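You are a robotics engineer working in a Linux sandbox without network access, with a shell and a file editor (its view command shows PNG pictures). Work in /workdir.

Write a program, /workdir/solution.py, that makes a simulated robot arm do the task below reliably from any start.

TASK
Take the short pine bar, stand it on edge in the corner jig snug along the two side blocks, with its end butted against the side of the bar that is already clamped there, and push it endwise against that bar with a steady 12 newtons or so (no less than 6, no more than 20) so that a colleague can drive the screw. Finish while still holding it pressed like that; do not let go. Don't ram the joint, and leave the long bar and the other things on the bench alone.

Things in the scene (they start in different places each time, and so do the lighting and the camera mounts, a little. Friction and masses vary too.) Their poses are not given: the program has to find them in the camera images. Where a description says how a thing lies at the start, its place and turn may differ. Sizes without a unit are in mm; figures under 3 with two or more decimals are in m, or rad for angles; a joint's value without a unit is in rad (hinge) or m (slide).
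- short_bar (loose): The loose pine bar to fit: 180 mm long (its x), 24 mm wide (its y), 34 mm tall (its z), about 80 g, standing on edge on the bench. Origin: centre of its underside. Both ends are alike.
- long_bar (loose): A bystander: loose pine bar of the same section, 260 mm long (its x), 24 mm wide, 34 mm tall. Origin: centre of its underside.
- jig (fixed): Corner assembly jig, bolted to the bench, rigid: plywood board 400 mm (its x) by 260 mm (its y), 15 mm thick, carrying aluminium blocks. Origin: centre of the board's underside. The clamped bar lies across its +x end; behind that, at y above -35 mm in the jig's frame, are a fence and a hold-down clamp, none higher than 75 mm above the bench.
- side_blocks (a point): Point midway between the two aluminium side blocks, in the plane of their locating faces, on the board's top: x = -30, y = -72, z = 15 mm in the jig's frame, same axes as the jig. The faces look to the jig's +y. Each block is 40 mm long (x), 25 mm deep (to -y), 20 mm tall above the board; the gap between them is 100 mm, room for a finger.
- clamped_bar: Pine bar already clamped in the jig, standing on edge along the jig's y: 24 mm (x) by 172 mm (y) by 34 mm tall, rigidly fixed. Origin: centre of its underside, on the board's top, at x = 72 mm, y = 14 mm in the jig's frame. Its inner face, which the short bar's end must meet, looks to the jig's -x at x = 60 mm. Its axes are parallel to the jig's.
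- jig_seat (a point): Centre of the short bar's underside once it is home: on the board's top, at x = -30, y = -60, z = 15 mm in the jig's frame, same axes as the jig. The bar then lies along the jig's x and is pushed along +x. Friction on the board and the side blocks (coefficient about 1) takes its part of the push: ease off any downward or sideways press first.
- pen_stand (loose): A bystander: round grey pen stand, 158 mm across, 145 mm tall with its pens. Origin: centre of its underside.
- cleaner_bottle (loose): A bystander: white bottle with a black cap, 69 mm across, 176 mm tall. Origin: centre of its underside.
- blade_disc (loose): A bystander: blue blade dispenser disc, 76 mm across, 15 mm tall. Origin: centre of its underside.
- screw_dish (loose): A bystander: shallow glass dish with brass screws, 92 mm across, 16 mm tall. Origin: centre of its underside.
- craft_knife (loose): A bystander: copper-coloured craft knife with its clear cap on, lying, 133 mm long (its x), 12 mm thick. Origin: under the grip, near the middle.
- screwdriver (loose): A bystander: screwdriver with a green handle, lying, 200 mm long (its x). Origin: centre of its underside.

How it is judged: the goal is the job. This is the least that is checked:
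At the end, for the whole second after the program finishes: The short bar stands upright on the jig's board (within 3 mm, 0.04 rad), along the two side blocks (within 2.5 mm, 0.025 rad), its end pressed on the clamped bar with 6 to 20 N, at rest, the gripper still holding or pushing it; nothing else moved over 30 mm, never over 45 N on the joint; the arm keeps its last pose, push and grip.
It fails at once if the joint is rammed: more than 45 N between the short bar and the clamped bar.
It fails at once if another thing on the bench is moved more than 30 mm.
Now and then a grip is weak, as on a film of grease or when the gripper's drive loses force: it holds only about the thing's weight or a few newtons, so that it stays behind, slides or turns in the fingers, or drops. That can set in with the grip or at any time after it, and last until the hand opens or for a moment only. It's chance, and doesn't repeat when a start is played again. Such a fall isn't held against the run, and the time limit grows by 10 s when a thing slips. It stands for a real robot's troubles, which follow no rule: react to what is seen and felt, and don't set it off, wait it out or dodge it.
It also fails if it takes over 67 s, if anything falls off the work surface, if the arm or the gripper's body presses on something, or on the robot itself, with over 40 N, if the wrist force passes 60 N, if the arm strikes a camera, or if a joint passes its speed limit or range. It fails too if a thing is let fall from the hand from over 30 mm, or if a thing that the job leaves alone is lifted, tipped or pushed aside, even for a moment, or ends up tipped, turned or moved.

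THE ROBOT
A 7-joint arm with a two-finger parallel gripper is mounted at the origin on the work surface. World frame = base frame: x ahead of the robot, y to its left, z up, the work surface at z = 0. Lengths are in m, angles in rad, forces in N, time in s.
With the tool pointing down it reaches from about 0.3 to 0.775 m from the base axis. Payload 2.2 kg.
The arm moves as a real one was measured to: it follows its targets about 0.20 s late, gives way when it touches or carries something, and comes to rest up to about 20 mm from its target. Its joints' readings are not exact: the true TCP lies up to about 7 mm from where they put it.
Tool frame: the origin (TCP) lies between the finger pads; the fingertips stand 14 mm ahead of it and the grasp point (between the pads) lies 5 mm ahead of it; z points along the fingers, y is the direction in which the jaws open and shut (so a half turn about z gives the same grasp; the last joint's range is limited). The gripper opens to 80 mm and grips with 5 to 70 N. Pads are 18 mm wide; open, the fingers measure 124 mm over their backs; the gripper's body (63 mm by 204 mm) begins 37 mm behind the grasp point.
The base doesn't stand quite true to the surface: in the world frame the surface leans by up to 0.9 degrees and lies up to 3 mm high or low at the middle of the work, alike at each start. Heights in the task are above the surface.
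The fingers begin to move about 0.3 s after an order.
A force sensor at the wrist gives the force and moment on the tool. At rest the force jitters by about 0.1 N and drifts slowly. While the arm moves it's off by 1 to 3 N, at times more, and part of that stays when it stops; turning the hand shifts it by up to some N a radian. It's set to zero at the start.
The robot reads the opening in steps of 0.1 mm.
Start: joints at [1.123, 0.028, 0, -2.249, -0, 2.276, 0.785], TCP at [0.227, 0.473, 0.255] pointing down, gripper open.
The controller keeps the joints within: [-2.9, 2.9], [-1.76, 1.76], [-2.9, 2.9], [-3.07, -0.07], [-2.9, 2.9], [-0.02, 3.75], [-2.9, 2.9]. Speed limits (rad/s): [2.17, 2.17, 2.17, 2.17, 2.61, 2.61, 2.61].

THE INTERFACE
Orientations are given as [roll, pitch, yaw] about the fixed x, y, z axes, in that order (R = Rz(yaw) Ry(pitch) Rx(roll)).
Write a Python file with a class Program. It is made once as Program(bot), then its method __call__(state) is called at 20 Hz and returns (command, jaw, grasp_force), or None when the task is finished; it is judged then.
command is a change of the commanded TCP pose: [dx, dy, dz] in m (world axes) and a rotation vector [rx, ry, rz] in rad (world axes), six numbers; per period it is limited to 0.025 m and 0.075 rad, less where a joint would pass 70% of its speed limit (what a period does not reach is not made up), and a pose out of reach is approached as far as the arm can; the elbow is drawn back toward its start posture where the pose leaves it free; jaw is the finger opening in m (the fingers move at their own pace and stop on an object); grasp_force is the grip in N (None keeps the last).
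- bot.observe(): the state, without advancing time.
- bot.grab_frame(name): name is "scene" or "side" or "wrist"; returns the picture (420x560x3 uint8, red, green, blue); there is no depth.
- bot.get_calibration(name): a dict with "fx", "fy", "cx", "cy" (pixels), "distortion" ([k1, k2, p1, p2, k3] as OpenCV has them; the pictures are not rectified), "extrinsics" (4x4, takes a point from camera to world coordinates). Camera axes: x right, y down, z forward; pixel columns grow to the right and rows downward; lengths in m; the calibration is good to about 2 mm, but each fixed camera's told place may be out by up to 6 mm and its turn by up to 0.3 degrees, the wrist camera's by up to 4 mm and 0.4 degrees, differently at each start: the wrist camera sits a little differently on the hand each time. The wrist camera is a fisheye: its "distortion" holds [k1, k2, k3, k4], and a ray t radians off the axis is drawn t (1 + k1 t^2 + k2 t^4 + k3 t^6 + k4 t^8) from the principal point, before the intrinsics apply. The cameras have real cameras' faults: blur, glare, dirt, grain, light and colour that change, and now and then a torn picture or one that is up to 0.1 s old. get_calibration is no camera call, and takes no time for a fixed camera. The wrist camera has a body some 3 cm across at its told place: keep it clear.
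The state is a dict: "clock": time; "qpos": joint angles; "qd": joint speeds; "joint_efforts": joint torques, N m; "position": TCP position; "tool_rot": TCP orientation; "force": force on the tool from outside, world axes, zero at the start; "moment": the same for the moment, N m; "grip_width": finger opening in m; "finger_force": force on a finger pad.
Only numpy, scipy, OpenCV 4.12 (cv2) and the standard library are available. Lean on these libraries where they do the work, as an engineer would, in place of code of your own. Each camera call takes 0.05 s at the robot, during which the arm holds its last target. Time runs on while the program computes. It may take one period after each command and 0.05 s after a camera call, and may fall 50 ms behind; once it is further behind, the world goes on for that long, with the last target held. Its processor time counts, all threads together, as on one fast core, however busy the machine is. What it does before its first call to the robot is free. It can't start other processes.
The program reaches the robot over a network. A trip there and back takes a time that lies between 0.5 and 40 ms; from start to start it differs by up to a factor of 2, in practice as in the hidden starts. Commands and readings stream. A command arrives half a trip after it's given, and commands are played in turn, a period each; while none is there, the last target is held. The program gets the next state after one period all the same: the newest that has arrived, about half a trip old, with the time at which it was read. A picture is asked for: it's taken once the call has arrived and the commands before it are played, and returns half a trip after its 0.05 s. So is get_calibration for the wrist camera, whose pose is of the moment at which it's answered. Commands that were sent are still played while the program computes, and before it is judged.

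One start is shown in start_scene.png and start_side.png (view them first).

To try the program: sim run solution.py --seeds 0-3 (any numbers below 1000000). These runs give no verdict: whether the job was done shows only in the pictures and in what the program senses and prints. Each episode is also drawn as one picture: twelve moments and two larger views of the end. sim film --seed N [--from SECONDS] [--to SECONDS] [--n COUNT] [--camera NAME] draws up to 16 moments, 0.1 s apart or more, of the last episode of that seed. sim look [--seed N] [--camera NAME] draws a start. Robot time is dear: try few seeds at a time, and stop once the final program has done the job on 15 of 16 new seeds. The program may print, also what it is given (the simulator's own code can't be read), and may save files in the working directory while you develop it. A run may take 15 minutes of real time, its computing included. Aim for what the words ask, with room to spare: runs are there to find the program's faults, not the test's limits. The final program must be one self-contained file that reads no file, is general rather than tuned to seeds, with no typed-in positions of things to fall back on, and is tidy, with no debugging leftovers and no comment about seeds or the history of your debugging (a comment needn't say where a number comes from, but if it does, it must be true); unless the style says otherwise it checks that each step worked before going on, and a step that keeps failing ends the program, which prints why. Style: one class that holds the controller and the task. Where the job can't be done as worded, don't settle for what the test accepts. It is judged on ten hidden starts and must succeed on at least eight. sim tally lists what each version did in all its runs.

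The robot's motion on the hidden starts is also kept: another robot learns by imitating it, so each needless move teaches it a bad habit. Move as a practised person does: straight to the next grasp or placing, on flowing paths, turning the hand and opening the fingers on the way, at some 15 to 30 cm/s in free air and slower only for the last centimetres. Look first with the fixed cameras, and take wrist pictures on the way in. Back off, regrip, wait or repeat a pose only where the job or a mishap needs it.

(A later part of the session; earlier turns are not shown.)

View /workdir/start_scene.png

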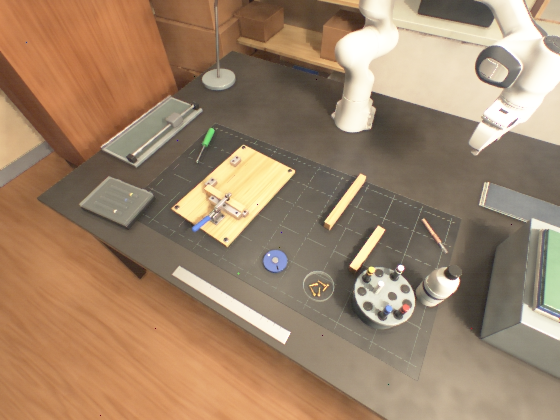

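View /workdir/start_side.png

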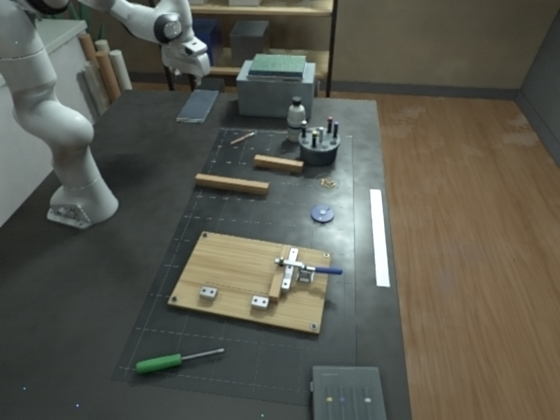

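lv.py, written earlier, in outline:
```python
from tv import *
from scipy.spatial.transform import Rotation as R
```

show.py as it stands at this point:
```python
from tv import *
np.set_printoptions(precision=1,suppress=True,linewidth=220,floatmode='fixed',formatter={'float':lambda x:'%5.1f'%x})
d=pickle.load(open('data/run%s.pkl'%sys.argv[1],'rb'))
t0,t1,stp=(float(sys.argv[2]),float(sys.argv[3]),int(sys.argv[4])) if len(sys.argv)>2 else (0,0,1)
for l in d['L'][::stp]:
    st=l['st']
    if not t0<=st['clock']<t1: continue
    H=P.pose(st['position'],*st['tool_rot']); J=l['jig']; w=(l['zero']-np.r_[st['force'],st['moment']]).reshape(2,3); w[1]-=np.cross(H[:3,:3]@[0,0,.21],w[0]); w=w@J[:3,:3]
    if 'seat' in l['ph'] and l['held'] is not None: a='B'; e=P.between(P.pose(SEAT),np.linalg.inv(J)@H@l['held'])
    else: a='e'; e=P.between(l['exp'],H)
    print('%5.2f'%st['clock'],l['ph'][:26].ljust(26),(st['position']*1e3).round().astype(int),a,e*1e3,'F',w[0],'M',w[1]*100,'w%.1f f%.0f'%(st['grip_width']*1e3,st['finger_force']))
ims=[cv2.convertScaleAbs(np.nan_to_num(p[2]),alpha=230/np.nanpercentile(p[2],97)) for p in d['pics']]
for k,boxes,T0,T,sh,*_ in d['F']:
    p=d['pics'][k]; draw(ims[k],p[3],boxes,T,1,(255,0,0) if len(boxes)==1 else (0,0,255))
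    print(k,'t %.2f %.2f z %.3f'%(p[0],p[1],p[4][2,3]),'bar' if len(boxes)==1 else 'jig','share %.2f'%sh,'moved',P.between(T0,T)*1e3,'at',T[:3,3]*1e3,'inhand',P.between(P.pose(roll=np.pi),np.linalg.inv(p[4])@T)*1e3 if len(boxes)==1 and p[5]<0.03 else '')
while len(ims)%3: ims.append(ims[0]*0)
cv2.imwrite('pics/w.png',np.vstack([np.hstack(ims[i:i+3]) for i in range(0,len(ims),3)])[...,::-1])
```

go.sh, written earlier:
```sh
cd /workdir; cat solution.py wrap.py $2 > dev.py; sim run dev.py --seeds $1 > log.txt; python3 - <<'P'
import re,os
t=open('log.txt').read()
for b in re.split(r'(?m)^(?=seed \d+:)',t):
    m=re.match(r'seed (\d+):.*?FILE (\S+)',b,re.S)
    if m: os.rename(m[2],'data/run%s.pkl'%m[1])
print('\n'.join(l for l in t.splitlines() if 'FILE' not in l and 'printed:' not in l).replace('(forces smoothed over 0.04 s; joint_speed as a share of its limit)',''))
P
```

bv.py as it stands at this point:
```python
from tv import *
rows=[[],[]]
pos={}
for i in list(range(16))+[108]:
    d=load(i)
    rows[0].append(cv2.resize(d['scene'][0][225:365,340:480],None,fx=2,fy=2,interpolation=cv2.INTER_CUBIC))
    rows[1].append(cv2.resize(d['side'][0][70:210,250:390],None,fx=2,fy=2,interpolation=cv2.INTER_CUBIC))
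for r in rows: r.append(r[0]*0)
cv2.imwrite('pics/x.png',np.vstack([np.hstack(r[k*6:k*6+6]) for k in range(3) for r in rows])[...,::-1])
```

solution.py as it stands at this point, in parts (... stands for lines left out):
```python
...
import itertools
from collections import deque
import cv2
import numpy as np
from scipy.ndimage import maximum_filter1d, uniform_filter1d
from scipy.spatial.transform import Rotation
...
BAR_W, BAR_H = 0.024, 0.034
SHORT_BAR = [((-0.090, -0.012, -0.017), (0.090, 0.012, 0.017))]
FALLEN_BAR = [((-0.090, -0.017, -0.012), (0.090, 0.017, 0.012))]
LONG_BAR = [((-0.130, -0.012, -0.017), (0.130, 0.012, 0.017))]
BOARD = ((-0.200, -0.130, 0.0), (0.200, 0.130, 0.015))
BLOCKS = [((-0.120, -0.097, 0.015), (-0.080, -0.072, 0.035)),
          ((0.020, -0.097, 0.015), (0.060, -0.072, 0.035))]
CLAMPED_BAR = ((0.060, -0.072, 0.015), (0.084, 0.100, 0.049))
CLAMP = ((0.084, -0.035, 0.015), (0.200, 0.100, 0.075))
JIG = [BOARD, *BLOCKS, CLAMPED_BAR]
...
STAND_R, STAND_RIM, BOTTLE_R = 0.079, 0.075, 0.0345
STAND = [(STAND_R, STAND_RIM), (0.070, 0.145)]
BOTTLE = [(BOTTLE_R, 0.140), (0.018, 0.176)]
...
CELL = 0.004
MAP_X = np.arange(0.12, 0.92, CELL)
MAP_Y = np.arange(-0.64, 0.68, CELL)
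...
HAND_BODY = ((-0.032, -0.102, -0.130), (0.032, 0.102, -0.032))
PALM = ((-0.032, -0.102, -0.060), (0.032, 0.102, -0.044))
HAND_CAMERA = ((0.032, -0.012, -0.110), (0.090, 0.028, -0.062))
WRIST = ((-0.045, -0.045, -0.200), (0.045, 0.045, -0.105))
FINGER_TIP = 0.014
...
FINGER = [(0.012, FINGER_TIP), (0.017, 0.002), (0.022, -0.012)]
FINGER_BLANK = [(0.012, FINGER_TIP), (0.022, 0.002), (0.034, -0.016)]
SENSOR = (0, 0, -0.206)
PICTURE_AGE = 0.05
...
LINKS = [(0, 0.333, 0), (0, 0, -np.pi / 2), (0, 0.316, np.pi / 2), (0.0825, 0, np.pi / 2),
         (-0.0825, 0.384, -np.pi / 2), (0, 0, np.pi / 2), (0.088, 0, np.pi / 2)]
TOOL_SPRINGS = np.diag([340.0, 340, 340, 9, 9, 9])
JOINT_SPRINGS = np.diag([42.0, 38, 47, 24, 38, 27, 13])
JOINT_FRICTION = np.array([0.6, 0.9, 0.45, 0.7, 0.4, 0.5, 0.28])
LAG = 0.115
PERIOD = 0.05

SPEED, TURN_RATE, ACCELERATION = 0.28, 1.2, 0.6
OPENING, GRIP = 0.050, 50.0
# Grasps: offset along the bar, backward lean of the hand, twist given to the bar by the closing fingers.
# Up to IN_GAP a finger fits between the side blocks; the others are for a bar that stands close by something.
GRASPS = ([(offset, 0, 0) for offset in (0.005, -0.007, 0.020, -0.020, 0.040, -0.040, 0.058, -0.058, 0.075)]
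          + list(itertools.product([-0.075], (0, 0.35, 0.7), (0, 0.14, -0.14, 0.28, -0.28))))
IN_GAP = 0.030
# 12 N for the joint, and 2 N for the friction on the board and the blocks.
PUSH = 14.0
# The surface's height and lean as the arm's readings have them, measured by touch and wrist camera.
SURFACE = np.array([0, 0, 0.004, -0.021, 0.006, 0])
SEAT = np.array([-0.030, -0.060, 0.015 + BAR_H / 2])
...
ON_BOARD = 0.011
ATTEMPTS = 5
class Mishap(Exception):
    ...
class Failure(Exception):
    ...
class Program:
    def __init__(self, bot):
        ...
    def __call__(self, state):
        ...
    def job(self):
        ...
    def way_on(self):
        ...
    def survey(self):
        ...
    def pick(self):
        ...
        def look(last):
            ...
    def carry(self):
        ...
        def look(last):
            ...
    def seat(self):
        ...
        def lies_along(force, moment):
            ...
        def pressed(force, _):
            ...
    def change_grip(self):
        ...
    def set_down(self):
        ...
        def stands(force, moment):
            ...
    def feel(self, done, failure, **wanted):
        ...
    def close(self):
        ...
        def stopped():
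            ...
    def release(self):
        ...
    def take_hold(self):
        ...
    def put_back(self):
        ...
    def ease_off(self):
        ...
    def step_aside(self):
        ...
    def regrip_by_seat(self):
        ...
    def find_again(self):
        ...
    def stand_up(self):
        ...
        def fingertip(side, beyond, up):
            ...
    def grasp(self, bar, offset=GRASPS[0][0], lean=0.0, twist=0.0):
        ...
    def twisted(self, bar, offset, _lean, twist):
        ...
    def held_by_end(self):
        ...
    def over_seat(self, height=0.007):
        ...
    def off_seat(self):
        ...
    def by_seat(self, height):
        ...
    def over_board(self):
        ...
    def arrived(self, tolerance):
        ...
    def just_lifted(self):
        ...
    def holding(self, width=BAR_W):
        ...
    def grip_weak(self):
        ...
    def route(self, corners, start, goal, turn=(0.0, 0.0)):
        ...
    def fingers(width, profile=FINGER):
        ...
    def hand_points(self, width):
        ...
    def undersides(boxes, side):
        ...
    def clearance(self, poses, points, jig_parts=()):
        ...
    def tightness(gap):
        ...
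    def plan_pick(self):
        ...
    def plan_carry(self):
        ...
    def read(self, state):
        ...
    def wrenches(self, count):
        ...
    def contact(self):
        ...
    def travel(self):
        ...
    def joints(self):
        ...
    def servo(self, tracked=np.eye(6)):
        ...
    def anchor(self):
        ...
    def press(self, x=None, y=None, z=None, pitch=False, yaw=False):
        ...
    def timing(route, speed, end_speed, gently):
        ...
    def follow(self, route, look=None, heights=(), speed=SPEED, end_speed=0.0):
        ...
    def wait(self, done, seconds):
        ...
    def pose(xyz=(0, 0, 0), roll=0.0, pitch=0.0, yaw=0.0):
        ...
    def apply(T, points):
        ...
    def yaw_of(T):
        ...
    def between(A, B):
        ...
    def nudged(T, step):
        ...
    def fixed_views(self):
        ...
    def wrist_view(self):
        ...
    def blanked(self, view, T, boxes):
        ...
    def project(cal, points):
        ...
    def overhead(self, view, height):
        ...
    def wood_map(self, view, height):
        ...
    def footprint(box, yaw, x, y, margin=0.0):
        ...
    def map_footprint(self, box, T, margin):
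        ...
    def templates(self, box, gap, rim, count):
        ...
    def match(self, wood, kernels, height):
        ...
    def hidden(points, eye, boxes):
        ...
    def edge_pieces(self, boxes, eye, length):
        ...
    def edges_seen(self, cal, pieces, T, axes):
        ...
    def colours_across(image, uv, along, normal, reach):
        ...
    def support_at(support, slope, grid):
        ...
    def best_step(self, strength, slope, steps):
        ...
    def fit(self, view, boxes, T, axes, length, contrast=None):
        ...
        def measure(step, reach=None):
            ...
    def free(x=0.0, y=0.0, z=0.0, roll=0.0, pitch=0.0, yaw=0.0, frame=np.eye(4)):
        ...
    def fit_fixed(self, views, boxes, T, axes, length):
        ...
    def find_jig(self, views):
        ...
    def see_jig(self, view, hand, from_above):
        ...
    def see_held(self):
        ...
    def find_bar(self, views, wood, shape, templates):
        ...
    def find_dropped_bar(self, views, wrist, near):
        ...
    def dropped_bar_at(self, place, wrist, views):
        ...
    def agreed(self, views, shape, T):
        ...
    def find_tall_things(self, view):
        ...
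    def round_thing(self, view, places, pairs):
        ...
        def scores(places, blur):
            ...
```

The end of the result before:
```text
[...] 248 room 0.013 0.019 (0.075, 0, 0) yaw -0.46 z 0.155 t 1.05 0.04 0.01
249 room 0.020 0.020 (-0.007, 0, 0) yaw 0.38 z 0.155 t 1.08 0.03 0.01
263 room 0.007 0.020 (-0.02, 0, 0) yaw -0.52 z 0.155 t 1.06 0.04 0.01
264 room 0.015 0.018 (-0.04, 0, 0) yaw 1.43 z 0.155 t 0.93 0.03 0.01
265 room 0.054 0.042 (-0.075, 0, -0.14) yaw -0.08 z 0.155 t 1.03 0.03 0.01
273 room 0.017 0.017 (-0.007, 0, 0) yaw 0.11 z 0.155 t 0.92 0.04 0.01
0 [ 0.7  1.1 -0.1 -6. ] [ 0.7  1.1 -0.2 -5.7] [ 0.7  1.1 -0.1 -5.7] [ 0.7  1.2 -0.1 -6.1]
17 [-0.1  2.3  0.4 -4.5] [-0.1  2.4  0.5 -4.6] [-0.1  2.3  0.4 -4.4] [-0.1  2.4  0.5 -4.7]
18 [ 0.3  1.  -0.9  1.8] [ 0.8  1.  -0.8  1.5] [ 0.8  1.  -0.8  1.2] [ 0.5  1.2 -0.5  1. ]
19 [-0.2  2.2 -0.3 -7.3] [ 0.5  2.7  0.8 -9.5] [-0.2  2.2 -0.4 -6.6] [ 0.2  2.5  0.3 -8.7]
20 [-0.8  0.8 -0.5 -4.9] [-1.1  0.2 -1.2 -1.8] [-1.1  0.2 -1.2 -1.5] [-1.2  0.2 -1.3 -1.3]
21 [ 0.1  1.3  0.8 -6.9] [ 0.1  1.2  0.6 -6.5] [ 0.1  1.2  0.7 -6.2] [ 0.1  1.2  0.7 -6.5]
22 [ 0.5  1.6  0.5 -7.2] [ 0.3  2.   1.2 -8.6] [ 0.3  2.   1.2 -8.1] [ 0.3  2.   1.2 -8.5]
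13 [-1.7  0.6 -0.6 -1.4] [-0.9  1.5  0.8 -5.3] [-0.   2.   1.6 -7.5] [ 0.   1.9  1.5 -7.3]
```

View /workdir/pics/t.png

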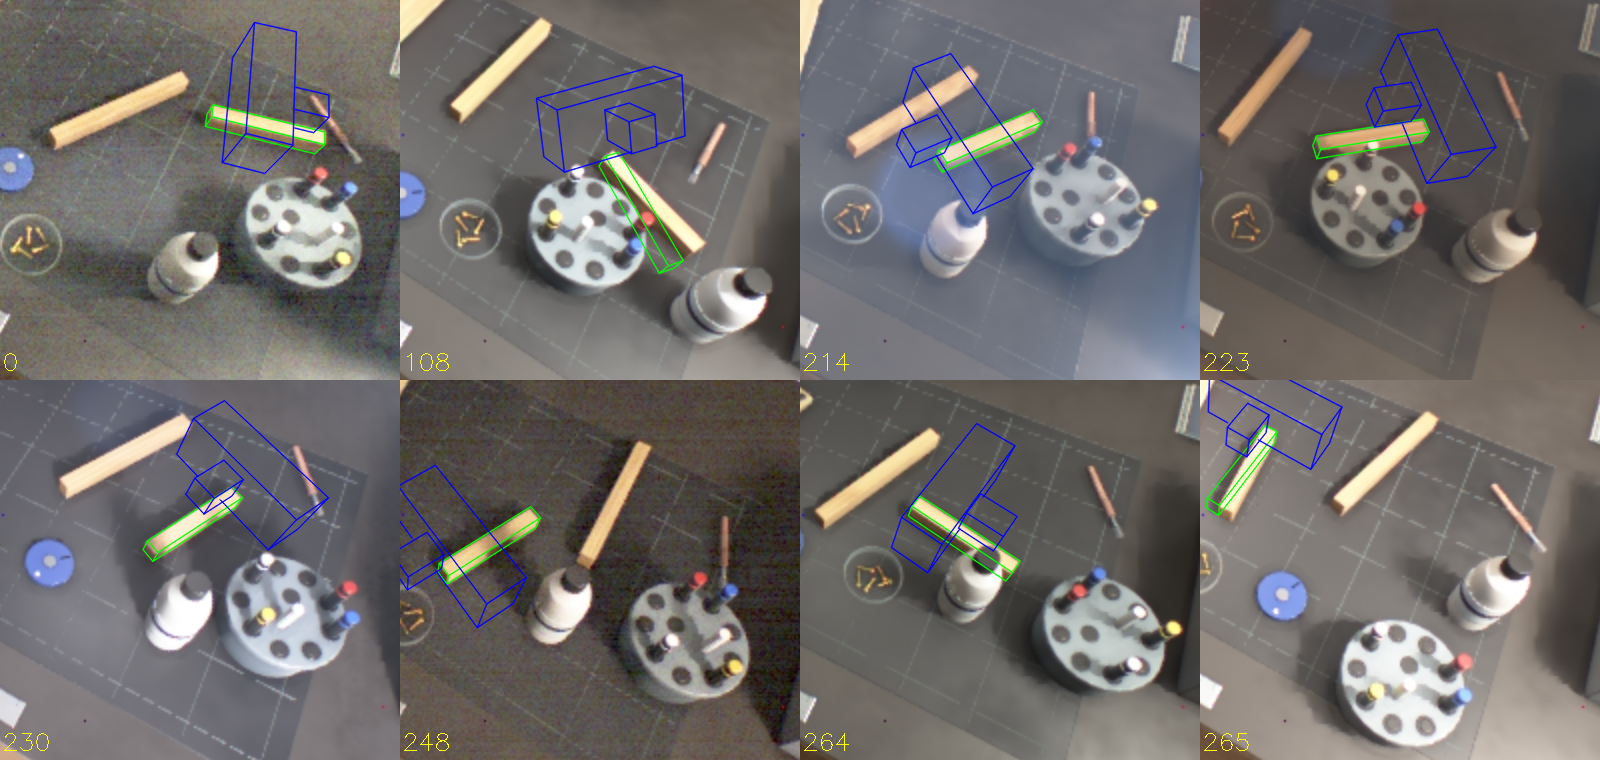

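```bash
cd /workdir && sed -i 's/(0, 0.35, 0.7), (0, 0.14/(0, 0.4, 0.8), (0, 0.14/' solution.py && python3 -c "
from lv import *
P=Program(Bot(start(265))); P.survey(); g=P.grasp(P.bar)
print([P.clearance(g[None],P.hand_points(OPENING),[b]) for b in (CLAMP,*JIG[1:])], (np.linalg.inv(P.jig)@g)[:3,3])
d=start(203); P=Program(Bot(d)); v=P.fixed_views(); jig,s=P.find_jig(v); print(s)
wood = P.wood_map(v[0], 0.7 * BAR_H) * (1 - P.map_footprint(BOARD, jig, 0.008))
lb,s=P.find_bar(v, wood, LONG_BAR, P.long_templates); print(s); wood *= 1 - P.map_footprint(LONG_BAR[0], lb, 0.012)
b,s=P.find_bar(v, wood, SHORT_BAR, P.short_templates); print(s)
im=cv2.resize(d['scene'][0],None,fx=2,fy=2); c=d['scene_cal']
for bx,T in((JIG,jig),(LONG_BAR,lb),(SHORT_BAR,b)): draw(im,c,bx,T,2)
cv2.imwrite('pics/x.png',im[...,::-1])
"; bash go.sh 108; bash go.sh 214; python3 show.py 108 2 25 4
```

View /workdir/pics/x.png

View /workdir/pics/w.png

```text
[array([0.03886255]), array([0.03886255]), array([0.03886255]), array([0.03886255])] [-0.11107066 -0.26197646  0.02818086]
0.3644067796610169
0.3125
0.4444444444444444
seed 108: ran (9.85 s, 1.04 s of it while the program computed)
  peaks : {'wrist_N': 53.16, 'joint_speed': 0.74}
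    At 5.5 s: the fingers did not close on the bar.
    Stopped: there is no room for the hand beside the bar
seed 108 drawn, picture: /workdir/pics/film_64_108.png
1 run
seed 214: ran (16.47 s, 0.58 s of it while the program computed)
  peaks : {'wrist_N': 16.01, 'joint_speed': 0.43}
    The bar is home, pressed with 13.3 N.
    end F,M [13.6 -1.6 -2.3] [-0.8 -1.3 -4.9] bar-seat [ 0.9  0.5  0.5  1.3 -4.6 13. ]
seed 214 drawn, picture: /workdir/pics/film_65_214.png
1 run
 2.10 pick:176/follow:638        [410 388 200] e [-25.3   4.7   3.5 -48.7  55.0  17.8] F [ -0.3  -0.3   1.4] M [ 60.0 -32.4   2.2] w50.0 f0
 2.30 pick:176/follow:638        [434 377 191] e [-47.8  13.9  15.5 -93.2  73.3  39.5] F [ -0.9   0.1  -0.1] M [ 65.8 -54.7  -7.3] w50.0 f0
 2.50 pick:176/follow:638        [454 369 178] e [-62.2  19.6  31.1 -125.2  75.7  58.6] F [ -0.0   1.0   0.7] M [ 50.0 -37.4  -3.2] w50.0 f0
 2.70 pick:176/follow:638        [466 363 152] e [-66.7  20.6  36.6 -148.6  72.5  72.6] F [  1.0   0.1  -0.8] M [ 82.6 -37.4   7.2] w50.0 f0
 2.90 pick:176/follow:638        [479 358 121] e [-58.0  17.4  31.6 -149.1  73.1  82.6] F [  0.1   0.1  -1.2] M [ 90.9 -51.0   1.1] w50.0 f0
 3.10 pick:176/follow:638        [488 356  94] e [-50.4  16.8  26.3 -128.5  74.4  67.5] F [ -0.9   0.6  -0.1] M [ 75.2 -62.4 -11.0] w50.0 f0
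 3.30 pick:176/follow:638        [493 360  77] e [-46.0  20.0  25.4 -98.2  68.4  52.4] F [  0.3  -0.0  -0.2] M [ 80.3 -47.4   1.8] w50.0 f0
 3.61 pick:176/follow:638        [506 354  55] e [-36.6  16.7  19.2 -67.4  58.8  40.4] F [ -0.7   0.5   1.0] M [ 68.0 -57.7 -12.0] w50.0 f0
 3.81 pick:182/close:274/wait:64 [519 351  50] e [-25.3  14.4  20.2 -47.3  34.4  28.3] F [  0.5   1.7  -6.0] M [ 78.0 -54.4 -16.2] w50.0 f3
 4.01 pick:182/close:274/wait:64 [534 347  50] e [-10.5  11.3  21.6 -26.1  -2.7  23.1] F [  1.3   0.1 -10.5] M [109.5 -42.4  -2.0] w50.0 f5
 4.21 pick:182/close:274/wait:64 [547 344  49] e [  1.6   7.8  21.6  -7.2 -30.8  17.7] F [  1.0   0.2 -15.7] M [116.6 -40.0 -11.0] w50.0 f8
 4.41 pick:182/close:274/wait:64 [553 341  49] e [  8.3   5.0  21.5  10.8 -41.7   9.3] F [  2.1  -0.6 -20.3] M [122.2  -5.3   2.8] w50.0 f10
 4.61 pick:182/close:274/wait:64 [556 340  48] e [ 10.8   4.2  21.2  23.8 -42.7   2.8] F [  3.7   2.8 -30.3] M [140.0  -1.0  -4.4] w49.9 f15
 4.81 pick:182/close:282/wait:64 [556 340  48] e [ 11.0   4.5  20.9  21.1 -41.2  -3.3] F [  2.5   3.0 -34.6] M [156.8  11.4   0.6] w50.0 f17
 5.01 pick:182/close:282/wait:64 [556 341  47] e [ 10.8   4.7  20.3  11.1 -44.1  -3.3] F [  3.9   4.2 -39.5] M [161.6  25.6   3.9] w50.0 f20
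 5.21 pick:182/close:282/wait:64 [558 338  47] e [ 13.2   1.8  20.1   7.1 -48.3  -6.1] F [ -2.4   1.6 -41.3] M [160.4  21.4  -6.0] w39.2 f21
 5.41 pick:182/close:282/wait:64 [562 333  47] e [ 17.2  -2.9  20.3  10.4 -47.9 -17.9] F [ -3.3   5.6 -47.4] M [143.6  -7.9 -12.9] w19.4 f24
 5.61 find_again:348/follow:638  [564 330  48] e [ 18.6  -5.9  17.3  21.9 -47.1 -30.2] F [ -1.9   8.0 -50.4] M [126.2 -40.3 -15.5] w1.6 f25
 5.81 find_again:348/follow:638  [538 334  26] e [ -7.4  -2.4 -22.2  28.5  31.2  -3.2] F [ -1.0  -2.0  -2.9] M [136.2 -100.9  -7.7] w2.6 f0
 6.01 find_again:348/follow:638  [527 338  18] e [-18.4   2.0 -66.6  70.1  43.4  14.9] F [ -8.5  -6.3 -11.7] M [ 68.4 -36.4 -28.8] w21.1 f6
 6.21 find_again:348/follow:638  [510 332  23] e [-35.1  -3.8 -106.7  62.2 114.5  32.9] F [  0.6   0.7   2.7] M [ 29.9  -7.1  -1.8] w41.1 f0
 6.41 find_again:348/follow:638  [504 328  59] e [-41.3  -7.7 -115.4  65.9 144.3  17.2] F [ -2.3   0.4   1.2] M [ 20.4 -41.8 -11.2] w49.8 f0
 6.61 find_again:348/follow:638  [506 330 108] e [-39.0  -6.3 -95.3  54.0 152.6   9.7] F [ -0.3  -1.7  -1.3] M [ 51.6  16.3  -4.2] w50.0 f0
 6.81 find_again:349/wait:645    [508 329 132] e [-36.8  -7.4 -83.6  48.7 141.1   3.1] F [ -0.9   0.3   0.0] M [  4.1  -0.1  -0.1] w50.0 f0
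 7.01 find_again:349/wait:645    [515 328 143] e [-29.7  -8.2 -76.0  39.5 113.1   0.1] F [  0.2   0.8   0.8] M [ -6.9  19.0   1.7] w50.0 f0
 7.21 find_again:349/wait:645    [529 331 172] e [-15.6  -5.0 -48.2  22.3  63.9  -0.8] F [ -0.7  -1.0  -0.1] M [ 26.9  -0.9  -1.9] w50.0 f0
 7.41 find_again:349/wait:645    [540 335 207] e [ -4.9  -0.8 -13.1   8.8  18.9  -2.4] F [ -0.2  -0.7  -1.9] M [ 17.4   1.6   0.1] w50.0 f0
 7.61 find_again:349/wait:645    [544 337 225] e [ -1.0   0.6   5.1   1.6  -2.4  -4.1] F [ -0.0   0.4  -0.7] M [ -7.5   1.5  -0.4] w50.0 f0
0 t 3.35 3.40 z 0.073 bar share 0.95 moved [  7.9  -5.1  -2.9  -0.1  -0.5 -24.7] at [576.4 403.2  18.1] inhand 
1 t 3.45 3.51 z 0.065 bar share 0.93 moved [  0.5   0.4  -0.8  -0.0  -0.0  -1.8] at [576.8 403.7  17.3] inhand 
2 t 7.66 8.03 z 0.226 bar share 1.00 moved [  1.2   1.6  -0.4  -0.0  -0.0  -0.3] at [605.4 397.5  15.7] inhand
```

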